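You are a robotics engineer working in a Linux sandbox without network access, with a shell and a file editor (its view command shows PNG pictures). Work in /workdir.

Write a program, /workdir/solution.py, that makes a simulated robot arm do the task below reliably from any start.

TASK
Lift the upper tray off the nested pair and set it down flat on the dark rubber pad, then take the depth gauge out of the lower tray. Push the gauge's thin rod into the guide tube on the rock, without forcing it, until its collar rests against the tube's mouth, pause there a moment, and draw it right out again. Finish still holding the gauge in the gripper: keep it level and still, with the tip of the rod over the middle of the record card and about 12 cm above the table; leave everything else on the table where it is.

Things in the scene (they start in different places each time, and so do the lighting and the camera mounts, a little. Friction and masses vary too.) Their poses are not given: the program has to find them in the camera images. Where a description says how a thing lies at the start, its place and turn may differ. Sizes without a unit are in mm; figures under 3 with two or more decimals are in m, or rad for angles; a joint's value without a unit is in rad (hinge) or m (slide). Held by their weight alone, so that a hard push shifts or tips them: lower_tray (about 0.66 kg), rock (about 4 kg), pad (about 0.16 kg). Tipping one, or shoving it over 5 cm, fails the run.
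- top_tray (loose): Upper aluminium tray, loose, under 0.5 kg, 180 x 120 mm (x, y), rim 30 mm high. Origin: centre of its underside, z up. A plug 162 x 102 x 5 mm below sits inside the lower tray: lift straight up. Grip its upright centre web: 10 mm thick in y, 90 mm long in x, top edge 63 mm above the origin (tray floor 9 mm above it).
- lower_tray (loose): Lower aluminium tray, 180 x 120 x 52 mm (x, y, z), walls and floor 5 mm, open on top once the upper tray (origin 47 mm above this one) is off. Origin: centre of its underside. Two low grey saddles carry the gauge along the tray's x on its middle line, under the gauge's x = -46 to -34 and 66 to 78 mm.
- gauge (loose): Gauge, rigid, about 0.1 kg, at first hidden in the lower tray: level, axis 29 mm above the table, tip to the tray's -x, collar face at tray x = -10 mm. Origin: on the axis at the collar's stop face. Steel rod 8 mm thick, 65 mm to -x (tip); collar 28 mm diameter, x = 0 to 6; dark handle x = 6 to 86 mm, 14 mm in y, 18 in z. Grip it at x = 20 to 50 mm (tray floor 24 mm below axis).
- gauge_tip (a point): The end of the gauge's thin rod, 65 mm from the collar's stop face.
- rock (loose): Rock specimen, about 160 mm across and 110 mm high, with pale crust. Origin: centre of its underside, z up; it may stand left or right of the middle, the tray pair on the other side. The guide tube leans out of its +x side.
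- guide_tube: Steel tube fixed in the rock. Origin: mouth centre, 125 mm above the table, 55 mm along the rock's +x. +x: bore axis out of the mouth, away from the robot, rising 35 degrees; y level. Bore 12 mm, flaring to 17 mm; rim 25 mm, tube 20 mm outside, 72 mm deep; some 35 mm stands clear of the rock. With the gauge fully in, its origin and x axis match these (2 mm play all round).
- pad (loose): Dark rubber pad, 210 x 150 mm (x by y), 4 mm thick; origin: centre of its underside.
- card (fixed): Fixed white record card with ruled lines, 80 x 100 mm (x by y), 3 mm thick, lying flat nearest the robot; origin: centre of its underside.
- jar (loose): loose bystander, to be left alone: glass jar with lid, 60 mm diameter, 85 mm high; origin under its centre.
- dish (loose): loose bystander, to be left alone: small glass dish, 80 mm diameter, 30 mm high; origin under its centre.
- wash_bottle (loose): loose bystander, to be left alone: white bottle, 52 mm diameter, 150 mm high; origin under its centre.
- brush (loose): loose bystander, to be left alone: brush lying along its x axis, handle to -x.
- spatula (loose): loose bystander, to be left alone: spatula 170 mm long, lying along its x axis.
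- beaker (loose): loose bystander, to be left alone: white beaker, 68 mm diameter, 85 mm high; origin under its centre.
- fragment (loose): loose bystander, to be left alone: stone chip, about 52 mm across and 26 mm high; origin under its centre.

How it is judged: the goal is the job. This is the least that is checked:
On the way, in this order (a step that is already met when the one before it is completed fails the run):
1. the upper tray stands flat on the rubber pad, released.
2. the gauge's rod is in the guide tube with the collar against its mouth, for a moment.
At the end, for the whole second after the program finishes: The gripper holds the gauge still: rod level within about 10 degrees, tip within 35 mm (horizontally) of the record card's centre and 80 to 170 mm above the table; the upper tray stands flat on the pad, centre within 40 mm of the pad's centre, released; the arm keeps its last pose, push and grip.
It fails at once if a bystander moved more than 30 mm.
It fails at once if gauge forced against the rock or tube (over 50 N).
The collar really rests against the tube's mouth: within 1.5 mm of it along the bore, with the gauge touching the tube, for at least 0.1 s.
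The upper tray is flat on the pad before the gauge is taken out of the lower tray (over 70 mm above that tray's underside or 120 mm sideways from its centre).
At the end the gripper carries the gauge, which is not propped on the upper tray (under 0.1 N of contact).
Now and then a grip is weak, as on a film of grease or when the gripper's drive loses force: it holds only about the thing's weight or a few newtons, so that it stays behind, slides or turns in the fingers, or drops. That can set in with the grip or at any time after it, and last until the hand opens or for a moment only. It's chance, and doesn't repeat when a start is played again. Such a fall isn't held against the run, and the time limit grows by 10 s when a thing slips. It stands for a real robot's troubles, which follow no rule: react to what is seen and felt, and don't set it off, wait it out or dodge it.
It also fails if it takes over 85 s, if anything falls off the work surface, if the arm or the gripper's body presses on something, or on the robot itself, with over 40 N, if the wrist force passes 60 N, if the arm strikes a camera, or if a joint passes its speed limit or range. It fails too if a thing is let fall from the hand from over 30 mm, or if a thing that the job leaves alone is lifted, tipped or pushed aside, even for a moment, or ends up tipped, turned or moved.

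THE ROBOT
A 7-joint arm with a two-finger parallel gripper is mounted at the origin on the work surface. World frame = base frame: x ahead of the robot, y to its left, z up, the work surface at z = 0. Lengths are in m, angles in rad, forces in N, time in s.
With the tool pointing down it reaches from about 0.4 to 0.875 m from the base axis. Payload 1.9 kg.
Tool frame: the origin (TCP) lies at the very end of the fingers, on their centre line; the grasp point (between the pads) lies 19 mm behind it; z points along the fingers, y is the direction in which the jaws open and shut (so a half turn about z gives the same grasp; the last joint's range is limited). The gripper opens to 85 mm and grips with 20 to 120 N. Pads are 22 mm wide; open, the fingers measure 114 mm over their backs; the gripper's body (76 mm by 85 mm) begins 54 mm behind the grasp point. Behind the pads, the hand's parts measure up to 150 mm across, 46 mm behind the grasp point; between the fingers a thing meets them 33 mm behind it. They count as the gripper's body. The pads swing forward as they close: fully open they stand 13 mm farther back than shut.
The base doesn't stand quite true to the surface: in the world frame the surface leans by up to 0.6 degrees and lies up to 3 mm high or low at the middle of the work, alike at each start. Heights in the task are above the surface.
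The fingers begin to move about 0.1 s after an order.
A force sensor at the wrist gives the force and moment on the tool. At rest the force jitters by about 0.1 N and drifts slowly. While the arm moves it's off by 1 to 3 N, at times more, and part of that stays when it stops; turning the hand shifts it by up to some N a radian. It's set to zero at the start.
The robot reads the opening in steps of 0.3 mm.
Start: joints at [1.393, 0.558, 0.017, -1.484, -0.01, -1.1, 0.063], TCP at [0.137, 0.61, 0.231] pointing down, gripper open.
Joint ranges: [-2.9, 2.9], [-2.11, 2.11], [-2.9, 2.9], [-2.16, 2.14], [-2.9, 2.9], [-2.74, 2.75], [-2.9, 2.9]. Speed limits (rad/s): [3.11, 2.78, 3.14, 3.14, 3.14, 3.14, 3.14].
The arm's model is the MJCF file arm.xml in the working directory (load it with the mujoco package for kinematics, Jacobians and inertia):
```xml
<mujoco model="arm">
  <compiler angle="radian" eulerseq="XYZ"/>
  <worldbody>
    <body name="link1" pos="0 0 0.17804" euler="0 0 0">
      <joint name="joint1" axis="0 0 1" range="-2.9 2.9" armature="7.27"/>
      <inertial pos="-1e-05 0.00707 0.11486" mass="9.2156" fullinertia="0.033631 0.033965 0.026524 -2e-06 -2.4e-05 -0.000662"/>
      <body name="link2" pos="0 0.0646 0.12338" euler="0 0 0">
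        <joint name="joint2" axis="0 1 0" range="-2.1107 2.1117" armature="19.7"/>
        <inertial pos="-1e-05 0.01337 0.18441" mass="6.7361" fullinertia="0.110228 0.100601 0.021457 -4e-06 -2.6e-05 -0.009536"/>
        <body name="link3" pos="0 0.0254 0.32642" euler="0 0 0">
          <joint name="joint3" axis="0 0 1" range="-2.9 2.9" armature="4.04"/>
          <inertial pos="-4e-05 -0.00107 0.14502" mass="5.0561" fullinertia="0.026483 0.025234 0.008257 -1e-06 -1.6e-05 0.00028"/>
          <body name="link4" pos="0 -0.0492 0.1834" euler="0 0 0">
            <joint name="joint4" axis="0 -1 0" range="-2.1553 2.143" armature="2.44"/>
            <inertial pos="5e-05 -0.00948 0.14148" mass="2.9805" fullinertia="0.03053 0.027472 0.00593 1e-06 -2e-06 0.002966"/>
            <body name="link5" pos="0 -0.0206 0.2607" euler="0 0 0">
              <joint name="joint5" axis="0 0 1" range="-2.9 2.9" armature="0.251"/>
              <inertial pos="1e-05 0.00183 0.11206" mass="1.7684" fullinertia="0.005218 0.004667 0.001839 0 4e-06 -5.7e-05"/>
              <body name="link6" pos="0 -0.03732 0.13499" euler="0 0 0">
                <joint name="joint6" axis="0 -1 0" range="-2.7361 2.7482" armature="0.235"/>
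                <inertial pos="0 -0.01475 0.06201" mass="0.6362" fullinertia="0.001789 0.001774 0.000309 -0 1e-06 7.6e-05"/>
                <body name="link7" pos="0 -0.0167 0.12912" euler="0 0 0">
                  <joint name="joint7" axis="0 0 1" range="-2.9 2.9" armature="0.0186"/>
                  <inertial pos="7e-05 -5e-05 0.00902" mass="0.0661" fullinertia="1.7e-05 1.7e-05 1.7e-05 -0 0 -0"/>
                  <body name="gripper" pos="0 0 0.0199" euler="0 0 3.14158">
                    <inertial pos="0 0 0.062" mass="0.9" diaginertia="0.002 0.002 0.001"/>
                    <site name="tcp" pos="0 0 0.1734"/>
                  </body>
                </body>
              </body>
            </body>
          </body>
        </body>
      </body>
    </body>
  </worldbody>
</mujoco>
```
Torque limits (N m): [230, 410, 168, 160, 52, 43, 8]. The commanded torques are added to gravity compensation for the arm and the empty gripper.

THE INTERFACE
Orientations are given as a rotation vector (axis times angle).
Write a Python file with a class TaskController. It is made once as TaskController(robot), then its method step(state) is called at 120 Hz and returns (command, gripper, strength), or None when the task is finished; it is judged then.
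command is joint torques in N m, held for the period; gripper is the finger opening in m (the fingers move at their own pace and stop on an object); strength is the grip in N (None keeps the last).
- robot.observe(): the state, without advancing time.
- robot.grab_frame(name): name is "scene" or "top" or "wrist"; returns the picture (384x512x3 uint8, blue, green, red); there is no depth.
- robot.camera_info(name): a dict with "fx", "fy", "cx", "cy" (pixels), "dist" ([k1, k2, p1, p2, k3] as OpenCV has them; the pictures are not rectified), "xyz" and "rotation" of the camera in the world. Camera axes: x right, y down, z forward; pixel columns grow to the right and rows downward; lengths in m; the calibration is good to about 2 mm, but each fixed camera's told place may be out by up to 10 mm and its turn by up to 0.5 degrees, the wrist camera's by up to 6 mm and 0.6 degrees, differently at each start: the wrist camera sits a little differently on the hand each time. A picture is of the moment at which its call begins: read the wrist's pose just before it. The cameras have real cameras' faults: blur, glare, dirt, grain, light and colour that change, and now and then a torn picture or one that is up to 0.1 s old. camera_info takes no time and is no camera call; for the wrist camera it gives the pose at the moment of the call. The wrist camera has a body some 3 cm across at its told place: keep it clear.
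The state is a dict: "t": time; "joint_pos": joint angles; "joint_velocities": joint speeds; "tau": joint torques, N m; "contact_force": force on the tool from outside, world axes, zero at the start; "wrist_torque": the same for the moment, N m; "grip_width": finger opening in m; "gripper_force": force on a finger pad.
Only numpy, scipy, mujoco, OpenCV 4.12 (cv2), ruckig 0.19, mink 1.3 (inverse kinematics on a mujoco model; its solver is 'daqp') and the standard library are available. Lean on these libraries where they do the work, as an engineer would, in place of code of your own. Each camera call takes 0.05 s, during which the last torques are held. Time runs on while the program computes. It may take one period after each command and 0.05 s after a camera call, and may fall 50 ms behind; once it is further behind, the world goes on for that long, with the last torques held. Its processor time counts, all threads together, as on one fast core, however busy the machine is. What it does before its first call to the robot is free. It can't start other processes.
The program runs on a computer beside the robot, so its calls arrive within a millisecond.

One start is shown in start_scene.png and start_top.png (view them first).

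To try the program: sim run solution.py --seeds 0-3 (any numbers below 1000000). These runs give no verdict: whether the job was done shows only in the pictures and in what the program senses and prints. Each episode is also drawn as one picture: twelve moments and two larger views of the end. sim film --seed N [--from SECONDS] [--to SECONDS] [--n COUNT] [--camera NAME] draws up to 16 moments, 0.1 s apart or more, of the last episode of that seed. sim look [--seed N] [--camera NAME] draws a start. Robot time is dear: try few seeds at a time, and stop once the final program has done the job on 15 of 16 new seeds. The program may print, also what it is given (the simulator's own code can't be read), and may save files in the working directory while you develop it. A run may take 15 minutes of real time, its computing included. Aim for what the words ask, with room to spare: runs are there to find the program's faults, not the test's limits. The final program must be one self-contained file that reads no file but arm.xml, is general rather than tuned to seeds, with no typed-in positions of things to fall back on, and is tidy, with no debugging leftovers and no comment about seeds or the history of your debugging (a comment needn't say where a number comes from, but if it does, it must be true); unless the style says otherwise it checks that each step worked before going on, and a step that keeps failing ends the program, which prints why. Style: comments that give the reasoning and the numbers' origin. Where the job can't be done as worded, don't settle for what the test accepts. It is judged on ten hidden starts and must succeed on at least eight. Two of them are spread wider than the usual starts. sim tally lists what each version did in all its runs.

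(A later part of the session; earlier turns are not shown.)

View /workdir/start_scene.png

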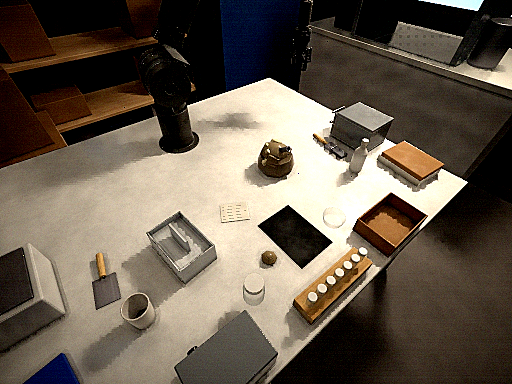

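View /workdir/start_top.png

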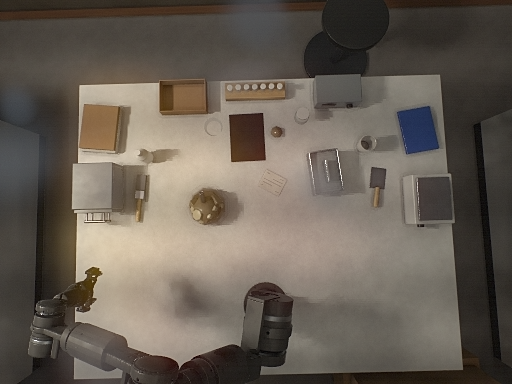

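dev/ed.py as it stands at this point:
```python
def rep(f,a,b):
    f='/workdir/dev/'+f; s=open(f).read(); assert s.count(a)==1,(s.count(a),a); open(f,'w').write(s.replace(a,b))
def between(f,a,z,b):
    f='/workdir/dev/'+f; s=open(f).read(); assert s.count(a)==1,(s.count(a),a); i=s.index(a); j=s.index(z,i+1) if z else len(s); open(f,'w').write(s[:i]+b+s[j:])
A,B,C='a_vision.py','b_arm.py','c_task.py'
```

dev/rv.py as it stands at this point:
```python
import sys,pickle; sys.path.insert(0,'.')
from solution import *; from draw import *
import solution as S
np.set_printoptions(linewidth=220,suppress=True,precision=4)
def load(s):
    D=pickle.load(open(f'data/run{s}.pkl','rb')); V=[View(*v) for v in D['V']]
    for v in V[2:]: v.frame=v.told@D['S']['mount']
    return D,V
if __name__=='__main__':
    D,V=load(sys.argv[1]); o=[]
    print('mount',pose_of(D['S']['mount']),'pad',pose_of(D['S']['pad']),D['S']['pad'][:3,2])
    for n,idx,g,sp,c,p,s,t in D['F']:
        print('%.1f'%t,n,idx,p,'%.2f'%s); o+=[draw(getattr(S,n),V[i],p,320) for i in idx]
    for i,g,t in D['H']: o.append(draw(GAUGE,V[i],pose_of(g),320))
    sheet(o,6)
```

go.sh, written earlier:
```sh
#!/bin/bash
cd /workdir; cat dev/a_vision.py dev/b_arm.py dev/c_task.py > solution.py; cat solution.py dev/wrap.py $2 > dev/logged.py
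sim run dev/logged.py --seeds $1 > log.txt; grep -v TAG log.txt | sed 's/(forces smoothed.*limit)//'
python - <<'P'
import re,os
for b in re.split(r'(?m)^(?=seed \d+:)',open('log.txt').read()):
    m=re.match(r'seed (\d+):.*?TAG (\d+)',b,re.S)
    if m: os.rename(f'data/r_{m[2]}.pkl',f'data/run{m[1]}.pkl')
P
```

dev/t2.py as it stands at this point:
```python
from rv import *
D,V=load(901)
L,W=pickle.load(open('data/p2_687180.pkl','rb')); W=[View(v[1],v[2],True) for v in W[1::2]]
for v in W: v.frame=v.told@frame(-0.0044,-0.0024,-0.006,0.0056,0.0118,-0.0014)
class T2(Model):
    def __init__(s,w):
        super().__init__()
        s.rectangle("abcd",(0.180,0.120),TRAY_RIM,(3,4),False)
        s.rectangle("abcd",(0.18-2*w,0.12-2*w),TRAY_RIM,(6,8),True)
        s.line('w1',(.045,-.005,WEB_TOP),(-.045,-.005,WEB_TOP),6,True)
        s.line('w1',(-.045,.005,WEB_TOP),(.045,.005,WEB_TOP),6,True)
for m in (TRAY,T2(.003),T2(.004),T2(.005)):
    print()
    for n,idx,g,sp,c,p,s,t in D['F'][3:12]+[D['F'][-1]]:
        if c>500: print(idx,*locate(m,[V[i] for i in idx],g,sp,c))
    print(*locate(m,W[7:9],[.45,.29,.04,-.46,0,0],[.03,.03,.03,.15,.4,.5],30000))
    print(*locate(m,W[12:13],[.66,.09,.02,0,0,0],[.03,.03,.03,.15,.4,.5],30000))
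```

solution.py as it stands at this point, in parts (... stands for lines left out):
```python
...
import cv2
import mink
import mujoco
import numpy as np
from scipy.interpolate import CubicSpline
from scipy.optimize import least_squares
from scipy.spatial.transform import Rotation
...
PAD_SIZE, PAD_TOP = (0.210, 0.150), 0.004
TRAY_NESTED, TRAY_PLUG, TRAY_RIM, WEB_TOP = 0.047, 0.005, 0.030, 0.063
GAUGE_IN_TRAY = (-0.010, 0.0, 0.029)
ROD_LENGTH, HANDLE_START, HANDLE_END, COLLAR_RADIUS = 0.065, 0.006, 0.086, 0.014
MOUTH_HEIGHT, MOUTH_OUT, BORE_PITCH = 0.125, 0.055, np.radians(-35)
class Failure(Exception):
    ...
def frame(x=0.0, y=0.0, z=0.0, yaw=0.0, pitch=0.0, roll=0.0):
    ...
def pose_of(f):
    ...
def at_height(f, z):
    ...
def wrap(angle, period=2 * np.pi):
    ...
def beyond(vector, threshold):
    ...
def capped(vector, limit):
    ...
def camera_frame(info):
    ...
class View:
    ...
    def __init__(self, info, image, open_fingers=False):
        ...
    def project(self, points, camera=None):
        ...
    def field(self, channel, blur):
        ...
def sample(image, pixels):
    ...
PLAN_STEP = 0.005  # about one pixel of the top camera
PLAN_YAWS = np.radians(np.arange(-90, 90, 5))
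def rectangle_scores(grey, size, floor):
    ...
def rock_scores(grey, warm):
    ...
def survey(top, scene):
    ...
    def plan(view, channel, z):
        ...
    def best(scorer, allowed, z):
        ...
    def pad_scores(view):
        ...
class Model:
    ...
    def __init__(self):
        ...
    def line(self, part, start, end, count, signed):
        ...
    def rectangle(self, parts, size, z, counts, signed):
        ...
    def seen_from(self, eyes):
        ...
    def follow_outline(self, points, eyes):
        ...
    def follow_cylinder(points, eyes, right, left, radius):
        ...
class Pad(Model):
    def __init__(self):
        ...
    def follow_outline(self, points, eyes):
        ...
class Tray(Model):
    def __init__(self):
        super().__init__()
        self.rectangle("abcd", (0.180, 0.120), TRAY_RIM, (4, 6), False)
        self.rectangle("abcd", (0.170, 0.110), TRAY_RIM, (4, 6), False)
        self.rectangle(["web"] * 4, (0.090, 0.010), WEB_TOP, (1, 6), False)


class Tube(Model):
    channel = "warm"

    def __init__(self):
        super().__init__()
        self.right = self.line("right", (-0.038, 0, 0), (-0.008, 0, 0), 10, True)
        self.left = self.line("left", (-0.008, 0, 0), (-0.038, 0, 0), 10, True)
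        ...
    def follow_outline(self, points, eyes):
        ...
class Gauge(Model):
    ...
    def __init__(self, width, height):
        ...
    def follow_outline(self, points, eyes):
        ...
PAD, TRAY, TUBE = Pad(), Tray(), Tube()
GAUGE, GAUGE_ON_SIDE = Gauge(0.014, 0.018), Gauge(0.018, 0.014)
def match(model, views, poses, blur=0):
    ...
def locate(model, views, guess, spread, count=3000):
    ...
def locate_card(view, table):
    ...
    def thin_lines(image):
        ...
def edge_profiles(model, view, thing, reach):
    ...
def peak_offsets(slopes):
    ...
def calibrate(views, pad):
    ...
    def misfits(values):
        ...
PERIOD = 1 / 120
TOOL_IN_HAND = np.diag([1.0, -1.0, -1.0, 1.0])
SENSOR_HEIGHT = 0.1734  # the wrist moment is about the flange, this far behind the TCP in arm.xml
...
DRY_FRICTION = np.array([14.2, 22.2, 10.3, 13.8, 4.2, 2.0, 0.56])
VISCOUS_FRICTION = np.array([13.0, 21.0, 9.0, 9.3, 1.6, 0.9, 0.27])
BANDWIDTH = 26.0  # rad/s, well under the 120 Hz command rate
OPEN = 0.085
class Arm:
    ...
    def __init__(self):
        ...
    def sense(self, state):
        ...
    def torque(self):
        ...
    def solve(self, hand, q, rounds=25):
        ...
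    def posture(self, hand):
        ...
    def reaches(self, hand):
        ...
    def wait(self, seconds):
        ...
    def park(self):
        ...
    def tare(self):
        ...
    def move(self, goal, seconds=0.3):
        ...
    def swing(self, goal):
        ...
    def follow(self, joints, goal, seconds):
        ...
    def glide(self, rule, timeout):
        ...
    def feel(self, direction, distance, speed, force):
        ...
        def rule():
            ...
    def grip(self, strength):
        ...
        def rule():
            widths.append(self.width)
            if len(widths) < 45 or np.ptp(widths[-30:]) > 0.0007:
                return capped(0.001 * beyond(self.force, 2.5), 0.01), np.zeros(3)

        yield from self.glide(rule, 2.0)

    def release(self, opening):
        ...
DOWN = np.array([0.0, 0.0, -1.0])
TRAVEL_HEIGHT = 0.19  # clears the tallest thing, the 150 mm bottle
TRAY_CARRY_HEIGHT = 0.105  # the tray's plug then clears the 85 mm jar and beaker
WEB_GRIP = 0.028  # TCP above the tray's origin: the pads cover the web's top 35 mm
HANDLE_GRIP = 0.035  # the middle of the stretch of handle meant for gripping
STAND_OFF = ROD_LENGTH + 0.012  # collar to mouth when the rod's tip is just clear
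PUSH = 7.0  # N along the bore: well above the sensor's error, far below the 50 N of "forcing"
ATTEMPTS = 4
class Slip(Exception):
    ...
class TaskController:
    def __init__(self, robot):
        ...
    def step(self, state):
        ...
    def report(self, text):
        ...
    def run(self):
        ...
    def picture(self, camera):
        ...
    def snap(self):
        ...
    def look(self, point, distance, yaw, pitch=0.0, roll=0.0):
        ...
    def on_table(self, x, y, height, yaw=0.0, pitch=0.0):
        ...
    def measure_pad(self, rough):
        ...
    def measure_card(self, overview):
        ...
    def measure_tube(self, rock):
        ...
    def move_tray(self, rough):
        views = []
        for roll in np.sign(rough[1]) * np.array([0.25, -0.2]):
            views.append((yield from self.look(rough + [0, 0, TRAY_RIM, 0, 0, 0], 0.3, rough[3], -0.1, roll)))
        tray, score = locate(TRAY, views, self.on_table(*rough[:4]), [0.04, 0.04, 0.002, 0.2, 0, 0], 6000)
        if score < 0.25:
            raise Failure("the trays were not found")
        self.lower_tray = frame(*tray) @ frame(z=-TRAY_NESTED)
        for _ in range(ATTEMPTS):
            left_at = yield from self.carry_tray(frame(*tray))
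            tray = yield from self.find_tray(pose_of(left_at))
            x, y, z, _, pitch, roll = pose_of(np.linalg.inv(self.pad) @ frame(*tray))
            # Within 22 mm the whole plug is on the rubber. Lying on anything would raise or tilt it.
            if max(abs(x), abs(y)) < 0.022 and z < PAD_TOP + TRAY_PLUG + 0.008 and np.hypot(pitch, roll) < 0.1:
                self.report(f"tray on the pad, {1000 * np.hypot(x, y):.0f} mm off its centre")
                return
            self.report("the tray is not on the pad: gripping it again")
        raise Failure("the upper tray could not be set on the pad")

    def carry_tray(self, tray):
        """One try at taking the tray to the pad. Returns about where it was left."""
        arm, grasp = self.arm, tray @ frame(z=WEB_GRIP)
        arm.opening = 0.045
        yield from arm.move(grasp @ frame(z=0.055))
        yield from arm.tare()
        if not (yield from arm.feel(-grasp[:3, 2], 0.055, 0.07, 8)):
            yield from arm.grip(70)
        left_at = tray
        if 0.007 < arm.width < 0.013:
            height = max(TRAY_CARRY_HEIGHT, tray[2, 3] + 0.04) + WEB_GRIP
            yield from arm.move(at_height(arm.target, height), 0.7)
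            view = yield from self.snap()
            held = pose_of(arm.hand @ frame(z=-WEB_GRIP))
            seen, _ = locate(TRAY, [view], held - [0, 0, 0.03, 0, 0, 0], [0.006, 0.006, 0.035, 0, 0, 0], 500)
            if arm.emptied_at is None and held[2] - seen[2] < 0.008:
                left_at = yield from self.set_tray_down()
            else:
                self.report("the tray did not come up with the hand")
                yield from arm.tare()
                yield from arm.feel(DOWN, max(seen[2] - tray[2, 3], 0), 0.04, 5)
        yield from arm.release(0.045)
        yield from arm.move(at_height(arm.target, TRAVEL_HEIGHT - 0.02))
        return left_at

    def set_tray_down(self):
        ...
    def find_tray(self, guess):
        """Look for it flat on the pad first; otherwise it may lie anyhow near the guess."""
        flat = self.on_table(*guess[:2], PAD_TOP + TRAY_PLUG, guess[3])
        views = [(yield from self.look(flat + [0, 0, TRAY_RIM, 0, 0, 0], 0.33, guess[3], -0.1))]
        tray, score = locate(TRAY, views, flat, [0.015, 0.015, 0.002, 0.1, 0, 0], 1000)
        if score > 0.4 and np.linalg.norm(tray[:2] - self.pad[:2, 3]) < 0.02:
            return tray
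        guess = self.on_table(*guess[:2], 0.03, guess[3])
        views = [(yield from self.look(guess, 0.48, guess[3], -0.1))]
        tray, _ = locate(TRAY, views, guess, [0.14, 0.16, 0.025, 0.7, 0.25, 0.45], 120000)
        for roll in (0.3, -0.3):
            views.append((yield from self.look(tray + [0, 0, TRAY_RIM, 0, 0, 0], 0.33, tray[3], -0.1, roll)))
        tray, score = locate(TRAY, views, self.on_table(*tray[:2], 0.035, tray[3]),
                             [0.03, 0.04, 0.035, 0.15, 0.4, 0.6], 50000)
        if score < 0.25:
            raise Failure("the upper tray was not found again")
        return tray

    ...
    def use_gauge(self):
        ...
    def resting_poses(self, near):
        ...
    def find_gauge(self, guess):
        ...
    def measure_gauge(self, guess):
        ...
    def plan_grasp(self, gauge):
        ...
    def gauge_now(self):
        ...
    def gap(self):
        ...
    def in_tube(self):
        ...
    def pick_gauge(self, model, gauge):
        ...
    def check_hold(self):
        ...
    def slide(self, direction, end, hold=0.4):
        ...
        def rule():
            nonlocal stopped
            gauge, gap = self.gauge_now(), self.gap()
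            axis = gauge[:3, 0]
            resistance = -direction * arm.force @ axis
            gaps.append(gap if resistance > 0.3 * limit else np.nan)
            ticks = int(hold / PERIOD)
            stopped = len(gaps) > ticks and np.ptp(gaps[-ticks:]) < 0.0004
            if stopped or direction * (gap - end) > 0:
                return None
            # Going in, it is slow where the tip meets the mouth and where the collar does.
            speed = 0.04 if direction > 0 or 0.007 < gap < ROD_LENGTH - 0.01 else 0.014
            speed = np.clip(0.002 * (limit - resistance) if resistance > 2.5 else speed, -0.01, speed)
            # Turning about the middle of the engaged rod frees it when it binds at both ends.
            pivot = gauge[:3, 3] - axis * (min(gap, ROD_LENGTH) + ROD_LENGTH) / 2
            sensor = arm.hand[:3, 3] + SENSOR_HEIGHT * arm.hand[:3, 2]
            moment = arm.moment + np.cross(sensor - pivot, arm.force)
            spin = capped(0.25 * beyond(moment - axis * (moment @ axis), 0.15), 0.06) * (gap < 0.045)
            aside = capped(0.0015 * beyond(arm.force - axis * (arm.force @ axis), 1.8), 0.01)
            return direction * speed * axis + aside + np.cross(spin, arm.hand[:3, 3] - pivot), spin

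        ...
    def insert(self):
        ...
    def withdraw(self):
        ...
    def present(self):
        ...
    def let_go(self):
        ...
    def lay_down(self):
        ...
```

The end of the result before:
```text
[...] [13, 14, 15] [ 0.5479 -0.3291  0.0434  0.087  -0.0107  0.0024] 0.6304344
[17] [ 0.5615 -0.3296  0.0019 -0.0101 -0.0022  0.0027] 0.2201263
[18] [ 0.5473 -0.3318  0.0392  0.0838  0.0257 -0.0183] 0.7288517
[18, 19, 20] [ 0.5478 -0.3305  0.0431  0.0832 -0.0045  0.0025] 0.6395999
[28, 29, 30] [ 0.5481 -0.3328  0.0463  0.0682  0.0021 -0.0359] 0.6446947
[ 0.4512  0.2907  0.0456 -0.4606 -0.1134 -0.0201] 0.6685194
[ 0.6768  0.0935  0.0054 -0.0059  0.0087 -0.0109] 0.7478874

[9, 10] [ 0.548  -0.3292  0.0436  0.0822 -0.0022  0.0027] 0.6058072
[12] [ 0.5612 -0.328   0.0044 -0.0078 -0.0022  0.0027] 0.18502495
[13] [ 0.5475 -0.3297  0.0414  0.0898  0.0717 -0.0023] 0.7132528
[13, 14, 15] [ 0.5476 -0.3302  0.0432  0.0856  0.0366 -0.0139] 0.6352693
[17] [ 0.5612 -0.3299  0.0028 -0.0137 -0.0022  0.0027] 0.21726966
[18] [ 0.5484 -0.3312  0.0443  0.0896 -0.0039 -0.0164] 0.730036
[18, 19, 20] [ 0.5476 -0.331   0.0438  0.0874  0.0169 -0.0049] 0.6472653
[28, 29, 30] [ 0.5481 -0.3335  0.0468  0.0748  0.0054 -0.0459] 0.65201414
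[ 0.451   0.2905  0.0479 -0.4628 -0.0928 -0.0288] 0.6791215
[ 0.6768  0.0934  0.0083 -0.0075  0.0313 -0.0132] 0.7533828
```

```bash
cd /workdir/dev; python - <<'E'
from ed import *
between(A,'        self.rectangle("abcd", (0.180, 0.120)','class Tube(','''        # In the pictures the rim is 4 mm thick, and its top and the web's are lighter than their sides.
        self.rectangle("abcd", (0.180, 0.120), TRAY_RIM, (3, 4), False)
        self.rectangle("abcd", (0.172, 0.112), TRAY_RIM, (6, 8), True)
        for s in (1, -1):
            self.line("web", (-0.045 * s, 0.005 * s, WEB_TOP), (0.045 * s, 0.005 * s, WEB_TOP), 6, True)


''')
rep(B,'''                return capped(0.001 * beyond(self.force, 2.5), 0.01), np.zeros(3)

        yield from self.glide(rule, 2.0)
''','''                return capped(0.001 * beyond(self.force, 2.5), 0.01), spin

        yield from self.glide(rule, 2.0)

    def grip_is_firm(self):
        return self.state["gripper_force"] > 0.5 * self.strength

    def moment_about(self, point):
        sensor = self.hand[:3, 3] + SENSOR_HEIGHT * self.hand[:3, 2]
        return self.moment + np.cross(sensor - point, self.force)
''')
rep(B,'''            if len(widths) < 45 or np.ptp(widths[-30:]) > 0.0007:''','''            spin = capped(0.25 * beyond(self.moment_about(self.hand[:3, 3]), 0.3), 0.15)
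            if len(widths) < 45 or np.ptp(widths[-30:]) > 0.0007 or np.linalg.norm(spin) > 0.03:''')
rep(C,'''            sensor = arm.hand[:3, 3] + SENSOR_HEIGHT * arm.hand[:3, 2]
            moment = arm.moment + np.cross(sensor - pivot, arm.force)
''','''            moment = arm.moment_about(pivot)
''')
rep(C,'if arm.emptied_at is None and held[2] - seen[2] < 0.008:','if arm.emptied_at is None and arm.grip_is_firm() and held[2] - seen[2] < 0.012:')
rep(C,'''        if score < 0.25:
            raise Failure("the upper tray was not found again")
        return tray
''','''        if score < 0.25:
            raise Failure("the upper tray was not found again")
        level, level_score = locate(TRAY, views, np.r_[tray[:4], 0, 0], [0.01, 0.01, 0.01, 0.05, 0, 0], 1000)
        return level if level_score > score - 0.07 else tray  # believe a tilt only if it fits clearly better
''')
E
cd ..;  cat dev/a_vision.py dev/b_arm.py dev/c_task.py > solution.py; cat > dev/t2.py <<'E'
from rv import *
D,V=load(901)
for n,idx,g,sp,c,p,s,t in D['F']:
    if c==500: print(g[2]+.03,*locate(TRAY,[V[i] for i in idx],g,sp,c))
L,W=pickle.load(open('data/p2_687180.pkl','rb')); W=[View(v[1],v[2]) for v in W[1::2]]
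for v in W: v.frame=v.told@frame(-0.0044,-0.0024,-0.006,0.0056,0.0118,-0.0014)
print(.14-.03,locate(TRAY,W[10:11],[.449,.291,.08,-.471,0,0],[.006,.006,.035,0,0,0],500))
E
python dev/t2.py; bash dev/go.sh 2; python dev/rv.py 2
```

View /workdir/m.png

```text
0.10468078299661107 [ 0.5485 -0.3304  0.0883  0.0843 -0.0019  0.003 ] 0.292107
0.10487506221923247 [ 0.5515 -0.3325  0.0399  0.0869  0.015  -0.0425] 0.3167462
0.10488656358783147 [ 0.5462 -0.3342  0.0934  0.0869  0.04   -0.0598] 0.29185462
0.10477121018618922 [ 0.5465 -0.3328  0.0911  0.068   0.0221 -0.0372] 0.29423565
0.11000000000000001 (array([ 0.4516,  0.2935,  0.105 , -0.471 ,  0.    ,  0.    ]), np.float32(0.20882672))
seed 2: ran (55.92 s, 1.39 s of it while the program computed)
  peaks : {'wrist_N': 8.89, 'joint_speed': 0.68}
  printed:
    card (array([0.4895, 0.0925, 0.0014]), 0.5818138122558594)
     19.3 s  the tray did not come up with the hand
     25.8 s  the tray is not on the pad: gripping it again
     34.9 s  tray on the pad, 1 mm off its centre
     41.1 s  butt -8.2
     41.7 s  butt 0.2
     44.5 s  butt 0.6
     49.1 s  butt 0.5
     49.1 s  collar on the mouth, +1.0 mm from where the camera put it
     50.1 s  butt 0.6
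     53.5 s  butt 0.8
     54.5 s  butt 0.7
     54.6 s  done
seed 2 drawn, picture: /workdir/pics/film_30_2.png
1 run
mount [ 0.     -0.0049 -0.0033 -0.0038 -0.0043 -0.003 ] pad [ 0.5296 -0.0856 -0.002  -0.2952  0.0069 -0.0016] [ 0.007  -0.0005  1.    ]
8.4 PAD [5] [ 0.527  -0.0823  0.     -0.2956  0.      0.    ] 0.79
11.1 TUBE [6] [ 0.6123 -0.3569  0.1223 -0.3134 -0.6038  0.0006] 0.45
13.2 TUBE [6, 7, 8] [ 0.6128 -0.3568  0.1247 -0.3391 -0.604  -0.0021] 0.41
15.8 TRAY [9, 10] [ 0.4887  0.2389  0.0458 -0.5606  0.0063 -0.0031] 0.65
19.3 TRAY [11] [ 0.4884  0.2374  0.0925 -0.56    0.007  -0.0031] 0.25
22.3 TRAY [12] [ 0.4812  0.2434  0.0095 -0.6049  0.0062 -0.0033] 0.32
23.3 TRAY [13] [ 0.4882  0.239   0.0341 -0.5592  0.0063 -0.0231] 0.73
25.8 TRAY [13, 14, 15] [ 0.4884  0.2404  0.0456 -0.5636 -0.0156 -0.0065] 0.68
25.8 TRAY [13, 14, 15] [ 0.4883  0.2407  0.0455 -0.5657  0.      0.    ] 0.68
29.7 TRAY [16] [ 0.4884  0.2388  0.0929 -0.5654  0.0014 -0.0022] 0.26
34.9 TRAY [17] [ 0.5308 -0.0849  0.005  -0.2975  0.0069 -0.0016] 0.73
37.8 GAUGE [18, 19] [ 0.4784  0.2439  0.0298 -0.5551  0.0062 -0.0033] 0.54
37.8 GAUGE [18, 19] [ 0.4932  0.2201  0.0314  2.5581 -0.0062  0.0033] 0.37
37.8 GAUGE [18, 19] [ 0.4785  0.2438  0.0298 -0.5542  0.0062 -0.0033] 0.54
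```

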